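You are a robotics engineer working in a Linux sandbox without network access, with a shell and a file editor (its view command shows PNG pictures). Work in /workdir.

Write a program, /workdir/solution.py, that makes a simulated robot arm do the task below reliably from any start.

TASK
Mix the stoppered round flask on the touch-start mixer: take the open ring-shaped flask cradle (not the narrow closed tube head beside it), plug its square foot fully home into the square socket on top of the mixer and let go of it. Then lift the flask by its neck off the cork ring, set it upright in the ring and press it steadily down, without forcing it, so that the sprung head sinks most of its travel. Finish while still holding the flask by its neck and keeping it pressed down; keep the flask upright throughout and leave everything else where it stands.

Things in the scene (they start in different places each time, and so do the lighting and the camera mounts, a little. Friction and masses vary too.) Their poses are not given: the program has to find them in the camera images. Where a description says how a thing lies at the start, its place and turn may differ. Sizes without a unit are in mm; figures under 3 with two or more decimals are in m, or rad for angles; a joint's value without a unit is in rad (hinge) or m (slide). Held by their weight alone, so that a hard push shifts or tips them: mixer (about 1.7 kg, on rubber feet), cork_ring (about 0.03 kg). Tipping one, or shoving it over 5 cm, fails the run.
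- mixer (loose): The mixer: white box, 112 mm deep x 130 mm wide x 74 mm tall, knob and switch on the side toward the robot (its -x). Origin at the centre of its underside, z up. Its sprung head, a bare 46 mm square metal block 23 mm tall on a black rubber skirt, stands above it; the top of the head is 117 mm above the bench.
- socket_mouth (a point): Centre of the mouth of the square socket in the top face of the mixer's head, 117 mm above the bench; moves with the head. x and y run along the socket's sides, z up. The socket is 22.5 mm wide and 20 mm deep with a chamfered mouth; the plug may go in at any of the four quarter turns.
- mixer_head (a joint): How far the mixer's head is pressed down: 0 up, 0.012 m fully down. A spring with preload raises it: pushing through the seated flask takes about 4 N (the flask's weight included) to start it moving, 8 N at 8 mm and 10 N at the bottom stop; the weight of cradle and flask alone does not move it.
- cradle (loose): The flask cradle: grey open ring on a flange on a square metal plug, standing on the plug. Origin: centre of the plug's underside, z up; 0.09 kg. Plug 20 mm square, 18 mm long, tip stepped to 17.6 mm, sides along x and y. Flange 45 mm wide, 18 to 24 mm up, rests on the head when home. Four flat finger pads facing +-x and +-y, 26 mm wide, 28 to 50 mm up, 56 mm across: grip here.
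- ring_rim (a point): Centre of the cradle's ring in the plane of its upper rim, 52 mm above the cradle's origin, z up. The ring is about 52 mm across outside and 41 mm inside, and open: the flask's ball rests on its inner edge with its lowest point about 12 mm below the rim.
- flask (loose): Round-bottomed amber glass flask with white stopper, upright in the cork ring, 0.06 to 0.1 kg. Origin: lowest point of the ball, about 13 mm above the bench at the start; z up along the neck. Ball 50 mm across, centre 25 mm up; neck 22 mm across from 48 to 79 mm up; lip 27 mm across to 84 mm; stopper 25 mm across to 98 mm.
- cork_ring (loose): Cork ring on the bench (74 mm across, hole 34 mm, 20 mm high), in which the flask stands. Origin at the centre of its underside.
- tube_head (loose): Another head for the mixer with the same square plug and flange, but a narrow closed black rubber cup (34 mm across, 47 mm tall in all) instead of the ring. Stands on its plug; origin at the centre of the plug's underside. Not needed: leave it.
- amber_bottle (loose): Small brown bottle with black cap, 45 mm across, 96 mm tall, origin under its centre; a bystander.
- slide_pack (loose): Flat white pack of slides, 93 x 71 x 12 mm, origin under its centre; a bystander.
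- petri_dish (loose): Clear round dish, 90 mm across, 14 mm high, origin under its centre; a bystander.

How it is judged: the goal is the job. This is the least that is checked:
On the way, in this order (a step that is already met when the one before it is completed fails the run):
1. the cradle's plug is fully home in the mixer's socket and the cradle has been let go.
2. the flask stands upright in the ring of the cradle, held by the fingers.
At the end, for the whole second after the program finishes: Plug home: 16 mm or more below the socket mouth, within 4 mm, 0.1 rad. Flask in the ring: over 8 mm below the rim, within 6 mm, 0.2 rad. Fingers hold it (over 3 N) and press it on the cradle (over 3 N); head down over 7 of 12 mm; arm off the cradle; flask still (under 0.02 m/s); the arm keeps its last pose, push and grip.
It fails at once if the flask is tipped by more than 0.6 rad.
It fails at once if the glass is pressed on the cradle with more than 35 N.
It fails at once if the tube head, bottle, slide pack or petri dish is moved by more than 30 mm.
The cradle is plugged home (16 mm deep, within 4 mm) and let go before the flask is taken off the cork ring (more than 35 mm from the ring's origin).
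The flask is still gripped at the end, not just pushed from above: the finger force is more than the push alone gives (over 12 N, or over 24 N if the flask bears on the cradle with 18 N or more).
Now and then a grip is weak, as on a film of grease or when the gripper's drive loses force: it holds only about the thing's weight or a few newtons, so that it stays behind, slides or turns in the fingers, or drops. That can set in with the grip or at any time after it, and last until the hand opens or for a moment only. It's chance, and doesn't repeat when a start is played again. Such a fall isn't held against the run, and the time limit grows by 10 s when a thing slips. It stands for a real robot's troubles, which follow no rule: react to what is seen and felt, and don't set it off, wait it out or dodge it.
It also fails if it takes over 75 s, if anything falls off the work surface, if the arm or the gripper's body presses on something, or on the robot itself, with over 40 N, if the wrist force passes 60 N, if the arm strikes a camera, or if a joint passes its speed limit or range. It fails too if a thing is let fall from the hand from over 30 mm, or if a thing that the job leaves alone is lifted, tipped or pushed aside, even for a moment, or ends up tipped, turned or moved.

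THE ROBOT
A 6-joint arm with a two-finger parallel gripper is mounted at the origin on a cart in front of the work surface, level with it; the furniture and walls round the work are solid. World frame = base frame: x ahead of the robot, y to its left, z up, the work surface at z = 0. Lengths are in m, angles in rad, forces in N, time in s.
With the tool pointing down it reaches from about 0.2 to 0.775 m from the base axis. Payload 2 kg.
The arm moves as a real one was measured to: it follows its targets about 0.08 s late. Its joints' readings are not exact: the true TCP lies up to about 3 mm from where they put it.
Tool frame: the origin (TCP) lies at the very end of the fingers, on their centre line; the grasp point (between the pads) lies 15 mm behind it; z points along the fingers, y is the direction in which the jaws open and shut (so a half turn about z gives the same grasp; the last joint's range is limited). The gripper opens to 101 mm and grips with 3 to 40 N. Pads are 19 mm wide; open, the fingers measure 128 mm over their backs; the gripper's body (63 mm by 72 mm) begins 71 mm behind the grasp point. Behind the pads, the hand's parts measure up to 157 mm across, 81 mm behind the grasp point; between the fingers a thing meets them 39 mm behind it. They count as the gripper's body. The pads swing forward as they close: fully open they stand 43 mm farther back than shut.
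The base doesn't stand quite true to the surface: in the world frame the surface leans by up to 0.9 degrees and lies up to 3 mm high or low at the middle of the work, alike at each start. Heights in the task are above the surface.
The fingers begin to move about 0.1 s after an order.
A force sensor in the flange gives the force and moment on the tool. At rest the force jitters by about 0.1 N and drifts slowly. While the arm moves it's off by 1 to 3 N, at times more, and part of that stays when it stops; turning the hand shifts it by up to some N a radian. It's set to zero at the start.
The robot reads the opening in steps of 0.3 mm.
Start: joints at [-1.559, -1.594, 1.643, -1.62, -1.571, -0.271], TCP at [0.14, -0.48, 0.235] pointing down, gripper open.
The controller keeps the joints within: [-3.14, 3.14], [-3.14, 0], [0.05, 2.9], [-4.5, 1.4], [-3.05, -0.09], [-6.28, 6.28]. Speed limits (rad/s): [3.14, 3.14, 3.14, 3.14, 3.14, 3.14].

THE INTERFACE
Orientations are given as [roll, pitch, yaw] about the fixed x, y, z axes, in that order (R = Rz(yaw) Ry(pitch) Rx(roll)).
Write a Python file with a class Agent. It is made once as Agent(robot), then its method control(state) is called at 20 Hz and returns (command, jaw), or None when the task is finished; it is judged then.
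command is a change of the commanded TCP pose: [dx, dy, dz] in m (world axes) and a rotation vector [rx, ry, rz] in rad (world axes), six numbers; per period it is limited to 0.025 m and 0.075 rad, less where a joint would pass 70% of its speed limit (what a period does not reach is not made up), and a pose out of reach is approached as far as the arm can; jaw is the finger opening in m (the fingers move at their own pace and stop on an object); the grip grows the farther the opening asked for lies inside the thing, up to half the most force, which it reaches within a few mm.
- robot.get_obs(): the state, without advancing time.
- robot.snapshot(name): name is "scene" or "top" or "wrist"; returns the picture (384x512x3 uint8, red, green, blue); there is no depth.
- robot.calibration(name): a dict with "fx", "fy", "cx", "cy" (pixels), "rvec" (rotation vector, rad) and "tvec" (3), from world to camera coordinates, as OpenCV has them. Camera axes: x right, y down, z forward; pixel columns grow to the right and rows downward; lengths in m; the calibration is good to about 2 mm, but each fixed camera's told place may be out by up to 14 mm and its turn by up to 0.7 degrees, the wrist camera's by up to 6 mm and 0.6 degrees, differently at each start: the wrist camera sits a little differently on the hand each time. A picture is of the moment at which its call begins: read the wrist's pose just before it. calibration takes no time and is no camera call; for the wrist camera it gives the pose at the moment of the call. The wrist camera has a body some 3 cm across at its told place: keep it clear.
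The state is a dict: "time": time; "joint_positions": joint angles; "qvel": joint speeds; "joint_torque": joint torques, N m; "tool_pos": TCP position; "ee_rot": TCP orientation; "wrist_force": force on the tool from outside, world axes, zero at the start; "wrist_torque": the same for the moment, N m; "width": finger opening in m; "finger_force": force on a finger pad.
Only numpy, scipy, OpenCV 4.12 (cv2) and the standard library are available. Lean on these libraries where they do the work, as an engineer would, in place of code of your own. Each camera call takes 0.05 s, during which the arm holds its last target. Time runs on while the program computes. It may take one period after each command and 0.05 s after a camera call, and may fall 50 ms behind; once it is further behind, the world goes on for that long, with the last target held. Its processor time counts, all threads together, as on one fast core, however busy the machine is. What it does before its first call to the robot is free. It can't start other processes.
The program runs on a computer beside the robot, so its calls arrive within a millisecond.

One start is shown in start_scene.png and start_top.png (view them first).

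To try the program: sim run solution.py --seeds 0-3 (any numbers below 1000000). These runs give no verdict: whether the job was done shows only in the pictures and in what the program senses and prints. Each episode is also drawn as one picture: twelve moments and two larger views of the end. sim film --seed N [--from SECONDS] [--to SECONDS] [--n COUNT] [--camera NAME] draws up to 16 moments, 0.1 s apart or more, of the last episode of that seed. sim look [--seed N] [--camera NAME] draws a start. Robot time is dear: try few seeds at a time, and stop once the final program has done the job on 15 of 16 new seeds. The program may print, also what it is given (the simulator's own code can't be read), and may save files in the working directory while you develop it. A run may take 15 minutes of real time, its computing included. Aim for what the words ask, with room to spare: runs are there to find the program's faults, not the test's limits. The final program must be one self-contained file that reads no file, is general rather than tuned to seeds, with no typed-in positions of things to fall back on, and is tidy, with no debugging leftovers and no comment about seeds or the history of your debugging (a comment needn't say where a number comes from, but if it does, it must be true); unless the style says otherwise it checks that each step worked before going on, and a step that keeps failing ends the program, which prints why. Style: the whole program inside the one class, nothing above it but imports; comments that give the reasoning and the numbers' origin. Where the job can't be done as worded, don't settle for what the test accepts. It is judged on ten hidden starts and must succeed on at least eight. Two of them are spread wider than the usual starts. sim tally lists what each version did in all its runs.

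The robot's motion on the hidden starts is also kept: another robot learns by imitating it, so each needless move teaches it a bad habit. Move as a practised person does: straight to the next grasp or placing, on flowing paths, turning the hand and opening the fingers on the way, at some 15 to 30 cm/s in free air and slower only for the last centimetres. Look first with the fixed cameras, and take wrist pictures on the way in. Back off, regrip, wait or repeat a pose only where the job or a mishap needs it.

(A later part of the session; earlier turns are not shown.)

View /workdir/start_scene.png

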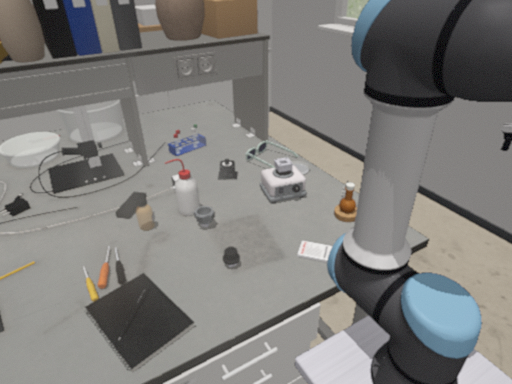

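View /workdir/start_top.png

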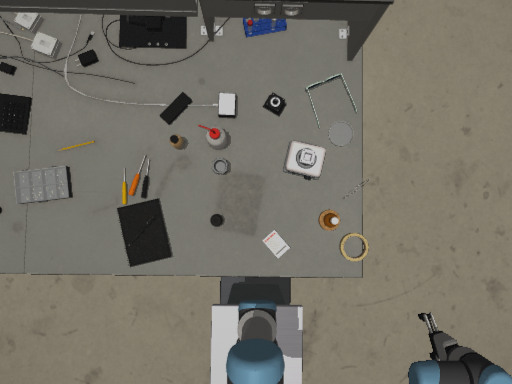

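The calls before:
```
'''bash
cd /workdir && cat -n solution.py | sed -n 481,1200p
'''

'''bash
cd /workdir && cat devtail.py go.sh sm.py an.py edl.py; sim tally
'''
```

```text
   481	        return s, points, speed
   482	
   483	    def _travel(self, goal, lift, top, drop, target=None, watch=None, slow=0.006, jaw=None):
   484	        """Follows an arch to goal() = (position, rotation), which may change as pictures of
   485	        `target` come in. watch(path done, path left to the final descent) may end the move
   486	        with a reason, which is returned."""
   487	        planned = goal()[0]
   488	        s, points, speed = self._plan(planned, lift, top, drop, slow)
   489	        # 8 mm into the descent the lagging arm has rounded the bend, and must be lined up.
   490	        gate = s[-1] - max(drop - 0.008, 0)
   491	        at = v = 0.0
   492	        shift, drift, spin = np.zeros(3), np.zeros(3), np.zeros(3)
   493	        misses, found, last_shot, reason = 0, not target, -1.0, None
   494	        while True:
   495	            left = gate - at
   496	            reason = reason or watch(at, left)
   497	            if reason and (v <= self.SLOW or left < 0):
   498	                return reason
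   499	            # Pictures come closer together towards the descent, with a last one as it begins.
   500	            if target and not reason and last_shot < gate - 0.005 and left < 0.3 and (
   501	                    left < 0.005 or (at - last_shot > max(left, 0.04) and left > 0.03 and self._in_view(target))):
   502	                view = self._view()
   503	                if self.held and left < 0.005:
   504	                    self._look_in_hand(view)
   505	                seen = self._locate(target, view)
   506	                misses += not seen
   507	                # A last picture that fails is taken again; in the end, earlier ones must do.
   508	                found = seen or (misses > 3 and target in self.last_seen)
   509	                last_shot = at if found else min(at, gate - 0.01)
   510	                if misses > 6:
   511	                    return f"cannot make out the {target}"
   512	
   513	            # Changes of the goal are blended in smoothly, once clear of the start.
   514	            end, rot = goal()
   515	            lag, error = end - planned - shift, (rot * self.rot.inv()).as_rotvec()
   516	            angle = np.linalg.norm(error) + 1e-9
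   517	            if at >= s[-1] and np.linalg.norm(lag) < 0.0005 and angle < 0.01:
   518	                return None
   519	            if at >= lift:
   520	                if jaw is not None:
   521	                    self.jaw = jaw if at >= lift + 0.03 or not lift else self.jaw
   522	                drift += (np.clip(6 * lag, -0.12, 0.12) - drift) * 0.7
   523	                shift += drift * self.DT
   524	                change = error / angle * min(self.TURN_RATE, np.sqrt(self.TURN_ACCEL * angle), 8 * angle) - spin
   525	                spin += change * min(1, self.TURN_ACCEL * self.DT / (np.linalg.norm(change) + 1e-9))
   526	
   527	            # Ease off so that the descent begins just as the hand is lined up.
   528	            allowed = 0.0 if reason else np.interp(at + v * self.DT / 2, s, speed)
   529	            if left >= 0 and at >= lift:
   530	                needed = max((angle - 0.12) / self.TURN_RATE, (np.linalg.norm(lag[:2]) - 0.003) / 0.05,
   531	                             -1.0 if found else 0.0)
   532	                if needed >= 0:
   533	                    allowed = min(allowed, left / (needed + 2 * self.DT))
   534	            v = np.clip(allowed, v - 3 * self.ACCEL * self.DT, v + self.ACCEL * self.DT)
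   535	            at = min(at + v * self.DT, s[-1] if found else max(at, gate))
   536	            yield self._command(np.array([np.interp(at, s, c) for c in points.T]) + shift, spin * self.DT)
   537	
   538	    # ------------------------------------------------- first look, from the top
   539	
   540	    def _camera(self, name):
   541	        """A camera's matrix, and its told axes and place."""
   542	        cal = self.robot.calibration(name)
   543	        axes = Rotation.from_rotvec(np.ravel(cal["rvec"])).inv()
   544	        eye = self.LEAN.inv().apply(-axes.apply(np.ravel(cal["tvec"])) - self.BENCH)
   545	        K = np.array([[cal["fx"], 0, cal["cx"]], [0, cal["fy"], cal["cy"]], [0, 0, 1]])
   546	        return K, (self.LEAN.inv() * axes).as_matrix(), eye
   547	
   548	    def _survey(self):
   549	        """Rough places of the things, from a 3 mm map of the top picture."""
   550	        K, axes, eye = self._camera("top")
   551	        picture = self.robot.snapshot("top")
   552	        cell, plane = 0.003, 0.06
   553	        X, Y = np.meshgrid(np.arange(0.15, 0.85, cell), np.arange(-0.65, 0.65, cell), indexing="ij")
   554	        grid = np.array([[0, cell, X[0, 0]], [cell, 0, Y[0, 0]], [0, 0, plane]]) - np.outer(eye, self.UP)
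   555	        plan = cv2.warpPerspective(picture, K @ axes.T @ grid, X.shape[::-1],
   556	                                   flags=cv2.INTER_LINEAR | cv2.WARP_INVERSE_MAP)
   557	        reach = (np.hypot(X, Y) < 0.8) & (X > 0.2)
   558	        # Ratios of colours do not change in shadow; both maps are relative to the bench.
   559	        log = np.log(plan.astype(np.float32) + 8)
   560	        light, blue = log.mean(axis=2), log[..., 2] - log[..., 0]
   561	        light -= np.median(light[reach])
   562	        blue -= np.median(blue[reach])
   563	        u, v = np.mgrid[-30:31, -30:31] * cell
   564	        r = np.hypot(u, v)
   565	
   566	        def mean(image, mask):
   567	            n = int(np.abs(u[mask]).max() / cell + np.abs(v[mask]).max() / cell) + 1
   568	            crop = slice(max(30 - n, 0), 31 + n)
   569	            return cv2.filter2D(image, -1, (mask / mask.sum())[crop, crop].astype(np.float32))
   570	
   571	        def band(image, inner, outer):
   572	            return mean(image, (r >= inner) & (r <= outer))
   573	
   574	        def around(image, radius):
   575	            """The level round a disc; the second highest of six spots, as a neighbour may cover one."""
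   576	            spots = cv2.blur(image, (5, 5))
   577	            angles = np.arange(6) * np.pi / 3
   578	            first = second = np.full_like(image, -np.inf)
   579	            for step in np.round(radius / cell * np.column_stack([np.cos(angles), np.sin(angles)])).astype(int):
   580	                spot = np.roll(spots, step, axis=(0, 1))
   581	                first, second = np.maximum(first, spot), np.maximum(second, np.minimum(first, spot))
   582	            return second
   583	
   584	        def peak(score, height, allowed=reach):
   585	            i = np.unravel_index(np.where(allowed, score, -np.inf).argmax(), X.shape)
   586	            return i, eye + (np.array([X[i], Y[i], plane]) - eye) * (height - eye[2]) / (plane - eye[2])
   587	
   588	        def away(place, radius):
   589	            return np.hypot(X - place[0], Y - place[1]) > radius
   590	
   591	        # Mixer: a lid lighter than the bench, 100 x 118 mm as measured in top pictures. It may
   592	        # lie in shadow, so several light patches are tried against the lid's outline.
   593	        bright = np.clip(light, -0.4, 0.5)
   594	        patches = band(bright, 0.036, 0.055) - 0.8 * band(bright, 0.078, 0.09)
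   595	        slope = np.array(np.gradient(cv2.GaussianBlur(light, (0, 0), 0.8)))
   596	        slope /= np.hypot(*slope) + 0.03
   597	        slope = slope[0] + 1j * slope[1]
   598	        side = np.linspace(-0.8, 0.8, 9)
   599	        yaws = np.linspace(-np.pi / 2, np.pi / 2, 36, endpoint=False)
   600	        turns = np.exp(1j * yaws)[:, None] * np.repeat([1, -1], 18)
   601	        outline = turns * np.tile(np.r_[0.05 + 0.059j * side, 0.05 * side + 0.059j], 2) / cell
   602	        inward = -turns * np.tile(np.repeat([1, 1j], 9), 2)
   603	        lids, untried = [], reach.copy()
   604	        for _ in range(5):
   605	            i, place = peak(patches, 0.074, untried)
   606	            untried &= away(place, 0.05)
   607	            nearby = (np.mgrid[-4:5, -4:5].reshape(2, -1).T + i).clip(30, np.array(X.shape) - 31)
   608	            at = [nearby[:, c, None, None] + np.round(part).astype(int) for c, part in enumerate((outline.real, outline.imag))]
   609	            lid = (slope[at[0], at[1]] * inward.conj()).real.mean(axis=2)
   610	            n, a = np.unravel_index(lid.argmax(), lid.shape)
   611	            lids.append((lid[n, a] + patches[i], yaws[a], *(place[:2] + (nearby[n] - i) * cell)))
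   612	        boxy, mixer_yaw, *mixer = max(lids)
   613	
   614	        # Flask: ball and cork ring make the only orange disc 74 mm across.
   615	        warm = np.clip(-blue - 0.1, 0, 0.3)
   616	        orange = band(warm, 0.018, 0.034) - around(-warm, 0.027) - around(warm, 0.052)
   617	        j, flask = peak(orange, 0.025)
   618	
   619	        # Cradle: a bluish disc 56 mm across with edges round its ring, neither
   620	        # black like the tube head nor white like the slide pack.
   621	        tint = np.clip(blue, -0.02, 0.15)
   622	        edges = np.minimum(np.hypot(*np.gradient(light)), 0.125)
   623	        tone = band(light, 0, 0.018)
   624	        ring = (np.maximum(band(tint, 0, 0.025) - around(tint, 0.042), 0)
   625	                * np.maximum(band(edges, 0.016, 0.029) - 0.5 * band(edges, 0.038, 0.05)
   626	                             - 0.5 * band(edges, 0, 0.009), 0)
   627	                * np.clip((tone + 1.1) / 0.4, 0, 1) * np.clip((0.45 - tone) / 0.2, 0, 1))
   628	        k, cradle = peak(ring, 0.045, reach & away(mixer, 0.085))
   629	        self.boxy=boxy; self.dbg = (boxy-max(l[0] for l in lids if np.hypot(l[2]-mixer[0],l[3]-mixer[1])>.05), orange[j], ring[k], np.max(ring * (reach & away(mixer, 0.085) & away(cradle, .05))), np.max(orange * (reach & away(flask, .06))))
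   630	        for name, found in (("mixer", boxy > 0.6), ("flask", orange[j] > 0.2), ("cradle", ring[k] > 5e-4)):
   631	            if not found:
   632	                raise RuntimeError(f"no {name} in the top picture")
   633	
   634	        # The cradle's neighbours: coloured bottles, and the black tube head, which
   635	        # passes under the knuckles and so counts as smaller.
   636	        self.neighbours = [(np.zeros(2), 0.07)]
   637	        for odd, height, radius in ((warm / 0.3, 0.1, 0.03), (np.clip(-2 * light - 1, 0, 1), 0.04, 0.005)):
   638	            blobs = band(odd, 0, 0.018) - 2 * around(odd, 0.04)
   639	            near = away(cradle, 0.05) & ~away(cradle, 0.16)
   640	            for _ in range(2):
   641	                i, place = peak(blobs, height, near)
   642	                if blobs[i] > 0.45:
   643	                    self.neighbours.append((place[:2] - mixer, radius))
   644	                near &= away(place, 0.05)
   645	
   646	        self.x[self.SLOT["mixer"]] = *mixer[:2], self.MOUTH_Z, 0, 0, mixer_yaw
   647	        self.x[self.SLOT["cradle"]] = *cradle[:2], 0, 0, 0, 0
   648	        self.x[self.SLOT["flask"]] = *flask[:2], self.FLASK_Z, 0, 0, 0
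   649	        # The top camera's error (up to 30 mm on the bench) and the bench's height
   650	        # are mostly shared, so the first close look also corrects the other things.
   651	        shared = np.diag(np.square([0.015, 0.015, 0.0015, 0, 0, 0]))
   652	        own = np.diag(np.square([0.005, 0.005, 0.0008, 0.004, 0.004, 0.5]))
   653	        self.P[6:24, 6:24] = np.kron(np.ones((3, 3)), shared) + np.kron(np.eye(3), own)
   654	
   655	    # ------------------------------------------------------------- wrist camera
   656	
   657	    def _view(self, picture=True):
   658	        """A wrist picture with the hand's pose and motion; or only those, for looking ahead."""
   659	        pos, rot = self._hand(self.robot.get_obs() if picture else self.state)
   660	        (p0, r0), (p1, r1) = self._hand(self.before), self._hand(self.state)
   661	        dt = max(self.state["time"] - self.before["time"], self.DT)
   662	        width = self.state["width"]
   663	        return SimpleNamespace(pos=pos, R=rot.as_matrix(), velocity=(p1 - p0) / dt, spin=(r0.inv() * r1).as_rotvec() / dt,
   664	                               width=width, fingers_still=abs(width - self.jaw) < 0.0004,
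   665	                               image=self.robot.snapshot("wrist") if picture else None)
   666	
   667	    def _to_hand(self, name, points, view, x):
   668	        """Points of a thing's own frame, in the hand frame."""
   669	        if name == "camera":
   670	            return points
   671	        pose = x[self.SLOT[name]]
   672	        points = points @ Rotation.from_euler("xyz", pose[3:]).as_matrix().T + pose[:3]
   673	        if name == self.held:
   674	            return points
   675	        points = (points - view.pos + x[self.LAG] * view.velocity) @ view.R
   676	        return points @ cv2.Rodrigues(-x[self.LAG] * view.spin)[0]
   677	
   678	    def _eye(self, name, view, x):
   679	        """The camera's place in a thing's own frame."""
   680	        axes = self._to_hand(name, np.vstack([np.zeros(3), np.eye(3)]), view, x)
   681	        return (axes[1:] - axes[0]) @ (self.mount_pos + x[:3] - axes[0])
   682	
   683	    def _pixels(self, name, points, view, x):
   684	        p = self._to_hand(name, points, view, x) - self.mount_pos - x[:3]
   685	        p = p @ (cv2.Rodrigues(x[3:6])[0] @ self.mount_rot)
   686	        return p[:, :2] / np.maximum(p[:, 2:], 1e-3) * self.focal + self.centre
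   687	
   688	    def _unhidden(self, name, points, view, x):
   689	        """Which points lie in the picture, and not behind the fingers or the held cradle."""
   690	        uv = self._pixels(name, points, view, x)
   691	        free = np.all((uv > 6) & (uv < (505, 377)), axis=1)
   692	        eye = self.mount_pos + x[:3]
   693	        ray = self._to_hand(name, points, view, x) - eye
   694	        tips = self._setback(view.width)
   695	        # The fingers are 19 mm wide. Behind their pads the links close in towards the
   696	        # gripper's body, which the camera sees along their far side (measured in pictures).
   697	        for face, body in ((0.011, 0.12), (-0.011, 0.072)):
   698	            t = (face - eye[0]) / np.minimum(ray[:, 0], -1e-6)
   699	            y, z = (eye + t[:, None] * ray)[:, 1:].T
   700	            gap = np.interp(z, [tips + 0.028, body], [view.width / 2 - 0.002, 0.003])
   701	            free &= (t > 1) | (z < tips - 0.002) | ((abs(y) < gap) & (z < body))
   702	        if self.held == "cradle" and name != "cradle":
   703	            spine = np.outer([0, 0.018, 0.028, 0.05], self.UP)
   704	            for centre, radius in zip(self._to_hand("cradle", spine, view, x), (0.016, 0.026, 0.033, 0.033)):
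   705	                cut = eye + ray * ((centre[2] - eye[2]) / ray[:, 2:])
   706	                free &= np.linalg.norm(cut - centre, axis=1) > radius
   707	        return free
   708	
   709	    def _in_view(self, name):
   710	        view = self._view(picture=False)
   711	        return self._unhidden(name, self._features(name, view, self.x)[0], view, self.x).mean() > (
< truncated lines 232-311 >
... (0 to 1) as a vector at twice the edge's angle, so that either
   792	        polarity counts. Colour edges count too: they survive where shadows hide the others."""
   793	        rgb = cv2.GaussianBlur(image.astype(np.float32), (0, 0), 0.9)
   794	        grey = rgb.mean(axis=2)
   795	        level = cv2.blur(grey, (31, 31)) + 20
   796	        tint = cv2.GaussianBlur(np.log((rgb[..., 2] + 15) / (rgb[..., 0] + 15)), (0, 0), 0.7)
   797	        field = 0
   798	        for channel, gain in ((grey, 1 / level), (np.clip(tint, -0.4, 0.4), 2.0)):
   799	            gy, gx = np.gradient(channel)
   800	            field = field + np.dstack([(gx * gx - gy * gy) * gain ** 2, 2 * gx * gy * gain ** 2])
   801	        strength = np.sqrt(np.hypot(field[..., 0], field[..., 1])) + 1e-6
   802	        return field / (strength * (strength + 0.04))[..., None]
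   803	
   804	    @staticmethod
   805	    def _spot_field(image):
   806	        """How much each pixel is a dark spot (0 to 1): the lesser curvature of the log image."""
   807	        log = np.log(cv2.GaussianBlur(image.astype(np.float32).mean(axis=2), (0, 0), 1.7) + 10)
   808	        xx, yy, xy = (cv2.Sobel(log, -1, i, j) / 4 for i, j in ((2, 0), (0, 2), (1, 1)))
   809	        least = np.maximum((xx + yy) / 2 - np.hypot((xx - yy) / 2, xy), 0)
   810	        return (least / (least + 0.02))[..., None]
   811	
   812	    def _marks(self, name, view, x):
   813	        """Where the thing's visible features should be, and what the field should read there."""
   814	        points, tangents = self._features(name, view, x)
   815	        free = self._unhidden(name, points, view, x)
   816	        if tangents is None:
   817	            return points[free], self._pixels(name, points[free], view, x), None, np.ones((free.sum(), 1))
   818	        uv, n = self._project(name, points[free], tangents[free], view, x)
   819	        return points[free], uv, n, self._doubled(n)
   820	
   821	    def _look(self, name, view):
   822	        """Finds a thing in a wrist picture and updates the filter. Returns the share
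   823	        of its features that were matched, or 0 if it was not found."""
   824	        slot = self.SLOT[name]
   825	        index = np.arange(self.SIZE)[slot]
   826	        last = self.last_seen.get(name)
   827	        if last and name not in (self.held, "screws"):
   828	            # The arm's reading error (up to 3 mm) changes slowly as it moves.
   829	            moved = 0.002 * np.linalg.norm(view.pos - last.pos) + 0.0005 * np.linalg.norm(view.R - last.R)
   830	            self.P[index[:3], index[:3]] += moved ** 2 + 0.0001 ** 2
   831	            # A picture taken at speed may be smeared by some mm, so the next one outweighs it.
   832	            self.P[index[:2], index[:2]] += (0.003 * np.linalg.norm(last.velocity[:2])) ** 2
   833	        spread = np.sqrt(self.P.diagonal()[slot])
   834	        uv = self._marks(name, view, self.x)[1]
   835	        if len(uv) < 2:
   836	            return False
   837	        scale = self.focal[0] / np.linalg.norm(self._eye(name, view, self.x))
   838	        reach = int(np.clip(3 * spread[:3].max() * scale + 4, 0, 60))
   839	        # The field covers the features, the search round them and room for a turn.
   840	        crop, corner = self._crop(view.image, uv, reach + 20)
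   841	        size = np.array(crop.shape[1::-1])
   842	        field = self._spot_field(crop) if name == "screws" else self._edge_field(crop)
   843	
   844	        # Search: slide the model over the field, for each turn that is still in doubt.
   845	        axis = 4 if name == self.held else 5
   846	        doubt = 0 if name == "flask" else min(3 * spread[axis], 0.2 if name == "mixer" else 0.72 if name == self.held else 0.36)
   847	        soft = cv2.GaussianBlur(field, (0, 0), 1.0)
   848	        best = (-1.0, None, None)
   849	        for turn in np.linspace(-doubt, doubt, 1 + 2 * int(doubt / 0.08 + 0.5)) if doubt > 0.04 else [0.0]:
   850	            x = self.x.copy()
   851	            x[index[axis]] += turn
   852	            _, uv, _, expect = self._marks(name, view, x)
   853	            stencil = np.zeros((*(size[::-1] - 2 * reach), field.shape[2]), np.float32)
   854	            at = np.clip(np.round(uv - corner - reach).astype(int), 0, size - 2 * reach - 1)
   855	            np.add.at(stencil, (at[:, 1], at[:, 0]), expect / max(len(uv), 1))
   856	            _, score, _, where = cv2.minMaxLoc(cv2.matchTemplate(soft, stencil, cv2.TM_CCORR))
   857	            if score > best[0]:
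   858	                best = score, x, np.array(where, float) - reach
   859	        score, x, offset = best
   860	
   861	        # Refine: pair each feature with the nearest peak of the field, and fit.
   862	        for window in (4, 3, 2):
   863	            points, uv, normals, expect = self._marks(name, view, x)
   864	            if len(points) < 2:
   865	                return False
   866	            uv, offset = uv + offset - corner, 0
   867	            if normals is None:
   868	                points, normals = np.repeat(points, 2, axis=0), np.tile(np.eye(2), (len(points), 1))
   869	                uv = np.repeat([self._nearest_spot(field[..., 0], p, window) for p in uv], 2, axis=0)
   870	                expect = np.ones((len(uv), 1))
   871	            found, weight = self._nearest_peak(field, uv, normals, expect, window)
   872	            if name != "screws":
   873	                found = self._unbias(crop, found, normals)
   874	            x, P, miss = self._fit(name, view, x, points, normals, found + corner, weight)
   875	        good = (weight > 0.3) & (abs(miss) < 1)
   876	        self.dbg = (name, round(score, 2), round(good.mean(), 2), len(good), reach, x.copy())
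   877	        if good.mean() < (0.99 if name == "screws" else 0.38):
   878	            return False
   879	        self.x[:], self.P = x, P
   880	        self.last_seen[name] = view
   881	        return good.mean()
   882	
   883	    def _locate(self, name, view):
   884	        """Looks for a thing where it is expected, and then more widely. Returns whether
   885	        it was seen well enough to go down on it."""
   886	        if not self.held and view.fingers_still:
   887	            self._look_at_fingers(view)
   888	        look = self._look_at_cradle if name == "cradle" else self._look
   889	        seen = look(name, view)
   890	        if not seen and name in self.last_seen:
   891	            saved = self._save()
   892	            self._loosen(name, [0.012, 0.012, 0.0015, 0.004, 0.004, 0.5])
   893	            seen = look(name, view)
   894	            if not seen:
   895	                self._restore(saved)
   896	        return bool(seen and (name != "mixer" or self._look("screws", view)))
   897	
   898	    def _look_at_cradle(self, name, view):
   899	        """The cradle's outline is nearly an octagon, so a fit turned by 45 degrees is tried too."""
   900	        start = self._save()
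   901	        first, fitted = self._look(name, view), self._save()
   902	        self._restore(start)
   903	        self._pose(name)[5] += np.pi / 4
   904	        second = self._look(name, view)
   905	        if second <= first:
   906	            self._restore(fitted)
   907	        return max(first, second)
   908	
   909	    def _save(self):
   910	        return self.x.copy(), self.P.copy(), dict(self.last_seen)
   911	
   912	    def _restore(self, saved):
   913	        self.x[:], self.P, self.last_seen = saved[0], saved[1].copy(), dict(saved[2])
   914	
   915	    def _pixels_moved(self, name, view, before):
   916	        """How far the thing's edges have moved in the picture since the filter's state `before`."""
   917	        points, uv, normals, _ = self._marks(name, view, before)
   918	        moved = np.sum((self._pixels(name, points, view, self.x) - uv) * normals, axis=1)
   919	        return np.sqrt(np.mean(moved ** 2))
   920	
   921	    def _look_in_hand(self, view):
   922	        """Measures how the held thing sits: between flat pads it can only slide or pitch."""
   923	        name, x = self.held, self._pose(self.held)
   924	        for slide, pitch in ((0.004, 0.04), (0.008, 0.24)):
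   925	            self._loosen(name, [slide, 0.0003, slide, 0.003, pitch, 0.003])
   926	            if self._look(name, view):
   927	                break
   928	        # A slight pitch looks just like a slide, and is far less likely.
   929	        if abs(x[4]) < 0.06:
   930	            x[4] = 0
   931	            self._loosen(name, [0.002, 0.0003, 0.002, 0.003, 0.003, 0.003])
   932	            self._look(name, view)
   933	
   934	    @staticmethod
   935	    def _nearest_spot(field, uv, window):
   936	        patch = cv2.getRectSubPix(field, (2 * window + 1,) * 2, tuple(uv.tolist()))
   937	        return uv + cv2.minMaxLoc(patch)[3] - window
   938	
   939	    @staticmethod
   940	    def _nearest_peak(field, uv, normals, expect, window):
   941	        """The field's peak along each normal, to a fraction of a pixel, and its height."""
   942	        steps = np.arange(-window - 1, window + 2)
   943	        at = (uv[:, None] + steps[:, None] * normals[:, None])[..., ::-1].transpose(2, 0, 1)
   944	        profile = sum(map_coordinates(field[..., c], at, order=1) * expect[:, c:c + 1] for c in range(field.shape[2]))
   945	        before, mid, after = profile[:, :-2], profile[:, 1:-1], profile[:, 2:]
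   946	        peaks = np.where((mid >= before) & (mid >= after), mid, 0).clip(0)
   947	        pick = np.arange(len(uv)), (peaks * np.exp(-0.5 * (steps[1:-1] / window) ** 2)).argmax(axis=1)
   948	        fine = 0.5 * (after - before)[pick] / np.maximum((2 * mid - before - after)[pick], 1e-6)
   949	        return uv + (steps[1:-1][pick[1]] + fine.clip(-0.5, 0.5))[:, None] * normals, peaks[pick]
   950	
   951	    @staticmethod
   952	    def _unbias(image, uv, normals):
   953	        """The pictures' blur makes an edge show on its dark side, the more so the
   954	        stronger its contrast. This moves found edge points back; with 1.1 px at full
   955	        contrast the fingers measure as stated."""
   956	        grey = image.mean(axis=2)
   957	        ahead, behind = (map_coordinates(grey, (uv + k * normals).T[::-1], order=1) for k in (2.5, -2.5))
   958	        return uv + normals * (1.1 * (ahead - behind) / (ahead + behind + 1))[:, None]
   959	
   960	    def _fit(self, name, view, x, points, normals, found, weight):
   961	        """Iterated Kalman update from pixel distances along normals, with outliers weighted down."""
   962	        def misses(state):
   963	            return np.sum((found - self._pixels(name, points, view, state)) * normals, axis=1)
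   964	
   965	        base = misses(x)
   966	        H = np.zeros((len(base), self.SIZE))
   967	        for i in {*range(6), *range(self.SIZE)[self.SLOT[name]], self.LAG}:
   968	            H[:, i] = (base - misses(x + 1e-5 * np.eye(self.SIZE)[i])) / 1e-5
   969	        miss = np.zeros_like(base)
   970	        for _ in range(4):
   971	            HW = H.T * (weight / (1 + (miss / 0.6) ** 2) / self.NOISE[name] ** 2)
   972	            P = np.linalg.solve(np.eye(self.SIZE) + self.P @ HW @ H, self.P)
   973	            fitted = self.x + P @ HW @ (base + H @ (x - self.x))
   974	            miss = base - H @ (fitted - x)
   975	        return fitted, (P + P.T) / 2, miss
   976	
   977	    def _loosen(self, name, spread):
   978	        """Forgets what was seen of a thing, keeping its pose as a guess with this spread."""
   979	        slot = self.SLOT[name]
   980	        self.P[slot], self.P[:, slot] = 0, 0
   981	        self.P[slot, slot] = np.diag(np.square(spread))
   982	        self.last_seen.pop(name, None)
   983	
   984	    def _read_wrist_calibration(self):
   985	        K, axes, eye = self._camera("wrist")
   986	        view = self._view(picture=False)
   987	        self.mount_rot, self.mount_pos = view.R.T @ axes, view.R.T @ (eye - view.pos)
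   988	        self.focal, self.centre = K.diagonal()[:2], K[:2, 2]
   989	        self._loosen("camera", [0.004] * 3 + [0.006] * 3)    # told to within 6 mm and 0.6 degrees
   990	        self.x[self.LAG], self.P[self.LAG, self.LAG] = 0.006, 0.005 ** 2    # 3 to 12 ms were measured
   991	
   992	    def _look_at_fingers(self, view):
   993	        """Corrects the wrist camera's mounting from the outline of the black fingertips,
   994	        so that its error vanishes just where things are gripped."""
   995	        # Each finger is 19 mm wide and 13.5 mm thick (128 mm over the backs when 101 mm open).
   996	        pad, back, z = view.width / 2, view.width / 2 + 0.0135, self._setback(view.width)
   997	        edges = np.vstack([self._line((0.0095, back, z + 0.026), (0.0095, back, z + 0.003), 10),
   998	                           self._line((0.0095, back - 0.001, z), (0.0095, pad + 0.003, z), 10),
   999	                           self._line((0.0095, pad, z), (-0.0095, pad, z), 10),
  1000	                           self._line((-0.0095, pad, z), (-0.0095, pad, z + 0.017), 10)])
  1001	        edges = np.vstack([edges, edges * (1, -1, 1, -1, 1, -1)])
  1002	        points, tangents = edges[:, :3], edges[:, 3:]
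  1003	        uv, normals = self._project("camera", points, tangents, view, self.x)
  1004	        reach = 4 if "camera" in self.last_seen else 24
  1005	        crop, corner = self._crop(view.image, uv, reach + 6)
  1006	        light = np.log(cv2.GaussianBlur(crop.astype(np.float32).mean(axis=2), (0, 0), 0.8) + 20)
  1007	        field = self._edge_field(crop)
  1008	
  1009	        # Each finger is first found alone, as the place that is darkest inside its outline.
  1010	        shifts = np.mgrid[-reach:reach + 1, -reach:reach + 1].reshape(2, -1).T
  1011	        for side in np.split(np.arange(len(uv)), 2):
  1012	            inner, outer = (np.round(uv[side] - corner + k * normals[side]).astype(int) + shifts[:, None]
  1013	                            for k in (2, -2))
  1014	            contrast = light[outer[..., 1], outer[..., 0]] - light[inner[..., 1], inner[..., 0]]
  1015	            uv[side] += shifts[contrast.sum(axis=1).argmax()]
  1016	        x = self.x
  1017	        for window in (3, 2):
  1018	            found, weight = self._nearest_peak(field, uv - corner, normals, self._doubled(normals), window)
  1019	            found = self._unbias(crop, found, normals)
  1020	            x, P, miss = self._fit("camera", view, x, points, normals, found + corner, weight)
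  1021	            uv, normals = self._project("camera", points, tangents, view, x)
  1022	        self.dbg = (np.mean((abs(miss) < 1) & (weight > 0.3)), np.median(abs(miss)), uv, miss)
  1023	        if np.mean((abs(miss) < 1) & (weight > 0.3)) > 0.6:
  1024	            self.x[:], self.P = x, P
  1025	            self.last_seen["camera"] = view
```

```text

import pickle as _pk, time as _tm, os as _os
_Base=Agent
class Agent(_Base):
    def __init__(s,robot):
        super().__init__(robot); s.f=None
    def rec(s,*a):
        if s.f is None:
            n=len(_os.listdir('/workdir/logs')); s.f=open('/workdir/logs/%s_%s.pkl'%(n,_os.urandom(2).hex()),'wb'); print('log',_os.path.basename(s.f.name))
        _pk.dump(a,s.f); s.f.flush()
    def control(s,st):
        c=super().control(st); g=s.job; ph=[]
        while g is not None and hasattr(g,'gi_yieldfrom'): ph.append(g.gi_code.co_name); g=g.gi_yieldfrom
        s.rec('st',st,s.pos.copy(),s.jaw,'/'.join(ph[1:]))
        if c is None: s.rec('end',_Base._view(s),s.x.copy(),s.P.copy(),s.held,getattr(s,'touch',None),getattr(s,'unloaded',None),(s.mount_rot,s.mount_pos,s.focal,s.centre))
        return c
    def _touched(s,at,left):
        r=super()._touched(at,left)
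        if r: s.rec('touch',s.state['time'],s.held,s.touch,s.x.copy())
        return r
    def _pixels_moved(s,*a):
        r=super()._pixels_moved(*a); s.rec('moved',s.state['time'],a[0],r); return r
    def _view(s,picture=True):
        v=super()._view(picture)
        if picture: s.rec('view',s.state['time'],v)
        return v
    def _look(s,name,view,*a,**k):
        view=view or s._view(); x0,P0=s.x.copy(),s.P.copy(); t=_tm.process_time(); s.dbg=None
        ok=super()._look(name,view,*a,**k)
        s.rec('look',s.state['time'],name,bool(ok),s.dbg,x0,P0,s.x.copy(),s.held,(s.mount_rot,s.mount_pos,s.focal,s.centre),_tm.process_time()-t); return ok
cat solution.py devtail.py > dev.py; mkdir -p logs; sim run dev.py --seeds $1 | grep -v "drawn\|printed" | sed 's/(forces.*limit)//' | tee d/last.txt; python3 sm.py $(grep -o 'log [0-9]*_[0-9a-f]*' d/last.txt | cut -c5-)
from an import *
from scipy.optimize import least_squares
o=[]
for n in sys.argv[1:]:
    E=load(n); S=[e for e in E if e[0]=='st']; L=[e for e in E if e[0]=='look']
    r=f"{n}: T {S[-1][1]['time']:.1f} looks {len(L)} fail {[(round(e[1],1),e[2]) for e in L if not e[3] and (e[2]!='cradle' or e[8])]} ming "+' '.join('%s %.2f'%(k[0],min([e[4][2] for e in L if e[2]==k and e[3]]+[9])) for k in ('cradle','mixer','screws','flask'))
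    r+=' lag %.1f'%(1e3*L[-1][7][24])+' moved '+' '.join('%s%.1f'%(e[2][0],e[3]) for e in E if e[0]=='moved')+'\n    '
    for e in E:
        if e[0]=='touch':
            x=e[4]; r+=' touch %s %+.1f'%(e[2],1e3*(e[3]-(x[8]-.018-x[14] if e[2]=='cradle' else x[14]+.040-x[20])))
    g=[e for e in S if '_grip_flask' in e[4]]
    if g: r+=' | grip %.2fs rise %.1f w %.1f ff %.1f peakF %.1f'%(len(g)*.05,1e3*(g[-1][2][2]-g[0][2][2]),g[-1][1]['width']*1e3,g[-1][1]['finger_force'],max(e[1]['wrist_force'][2] for e in g))
    if any('feel' in e[4] for e in S): r+=' FEEL'
    if E[-1][0]=='end' and E[-1][4]=='flask':
        _,v,x,P,held,touch,unl,cal=E[-1]; a=Agent(None); a.mount_rot,a.mount_pos,a.focal,a.centre=cal; a.held=held; st=S[-1][1]
        f=a._spot_field(v.image)[...,0]; pts=a.SCREWS; pts=pts[np.argsort(a._to_hand('mixer',pts,v,x)[:,0])[-2:]]
        from scipy.ndimage import map_coordinates as mc
        ds=np.arange(-.002,.016,.0001); sc=[max(mc(f,(a._pixels('mixer',pts-[0,0,d],v,x)+[k,0]).T[::-1],order=3).mean() for k in (-1,0,1)) for d in ds]
        r+=' | end F %.1f ff %.1f w %.1f sunk %.1f vis %.1f (%.2f)'%(st['wrist_force'][2]-np.median(unl),st['finger_force'],st['width']*1e3,1e3*(touch-v.pos[2]),1e3*ds[np.argmax(sc)],max(sc))
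        o.append(crop(v.image,a._pixels('flask',np.array([[0,0,.035]]),v,x)[0],90,380)); cv2.putText(o[-1],n,(5,20),0,.6,(0,255,255))
    print(r)
if o: cv2.imwrite('d/z2.png',grid(o,4))
from u import *
import sys,glob,os
from solution import Agent
from t1 import draw
np.set_printoptions(precision=4,suppress=True,linewidth=200)
def load(n):
    f=open(n if '/' in n else glob.glob(f'logs/{n}*')[0] if '_' in n else glob.glob(f'logs/{n}_*')[0],'rb'); o=[]
    try:
        while 1: o.append(pickle.load(f))
    except Exception: return o
if __name__=='__main__':
  E=load(sys.argv[1]); t0,t1=(map(float,sys.argv[2:4]) if len(sys.argv)>2 else (0,0)); o=[]; ph=None
  for e in E:
    if e[0]=='view': v=e[2]
    if e[0]=='st':
        s=e[1]
        if t0<=s['time']<t1 or e[4]!=ph: print('%.2f'%s['time'],s['tool_pos']*1000//.1/10,'cz %.1f yaw %.2f'%(e[2][2]*1e3,s['ee_rot'][2]),'F',s['wrist_force'].round(1),'w %.1f/%.1f ff %.1f'%(s['width']*1e3,e[3]*1e3,s['finger_force']),e[4] if e[4]!=ph else '')
        ph=e[4]
    if e[0]=='look':
        a=Agent(None); a.held=e[8]; a.mount_rot,a.mount_pos,a.focal,a.centre=e[9]
        print('   look %.2f'%e[1],e[2],e[3],[float(z) for z in e[4][1:5]] if e[4] and isinstance(e[4][0],str) else None,e[7][a.SLOT[e[2]]],'%.0fms'%(e[10]*1e3))
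        try: o.append(draw(a,e[2],v,e[4][5],70)); cv2.putText(o[-1],'%.2f %s'%(e[1],e[3]),(5,20),0,.6,(0,255,255))
        except Exception: pass
  cv2.imwrite('d/z.png',grid(o[:40],5))
s=open('solution.py').read()
def between(a,b,new):
    global s
    i=s.index(a); j=s.index(b,i); s=s[:i]+new+s[j:]
def rep(a,b):
    global s
    assert a in s,a
    s=s.replace(a,b)
def save(): open('solution.py','w').write(s)
version 1, probe.py: 1 runs, on seeds 0; peak wrist force 0 N, highest fall 0 mm, largest shift of a thing to be left alone 0 mm
version 2, probe.py: 1 runs, on seeds 0; peak wrist force 3 N, highest fall 0 mm, largest shift of a thing to be left alone 0 mm
version 3, dev.py: 1 runs, on seeds 0; peak wrist force 7 N, highest fall 0 mm, largest shift of a thing to be left alone 1 mm
version 4, exp.py: 1 runs, on seeds 1; peak wrist force 13 N, highest fall 0 mm, largest shift of a thing to be left alone 1 mm
version 5, dev.py: 4 runs, on seeds 2-5; peak wrist force 8 N, highest fall 0 mm, largest shift of a thing to be left alone 0 mm
version 6, dev.py: 4 runs, on seeds 2,4,6-7; peak wrist force 8 N, highest fall 1 mm, largest shift of a thing to be left alone 0 mm
version 7, dev.py: 12 runs, on seeds 8-19; peak wrist force 10 N, highest fall 131 mm, largest shift of a thing to be left alone 11 mm
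version 8, dev.py: 6 runs, on seeds 8-9,11,15,18-19; peak wrist force 26 N, highest fall 1 mm, largest shift of a thing to be left alone 1 mm
version 9, dev.py: 4 runs, on seeds 11,15,19-20; peak wrist force 8 N, highest fall 1 mm, largest shift of a thing to be left alone 0 mm
The program as it stands hasn't run.
```

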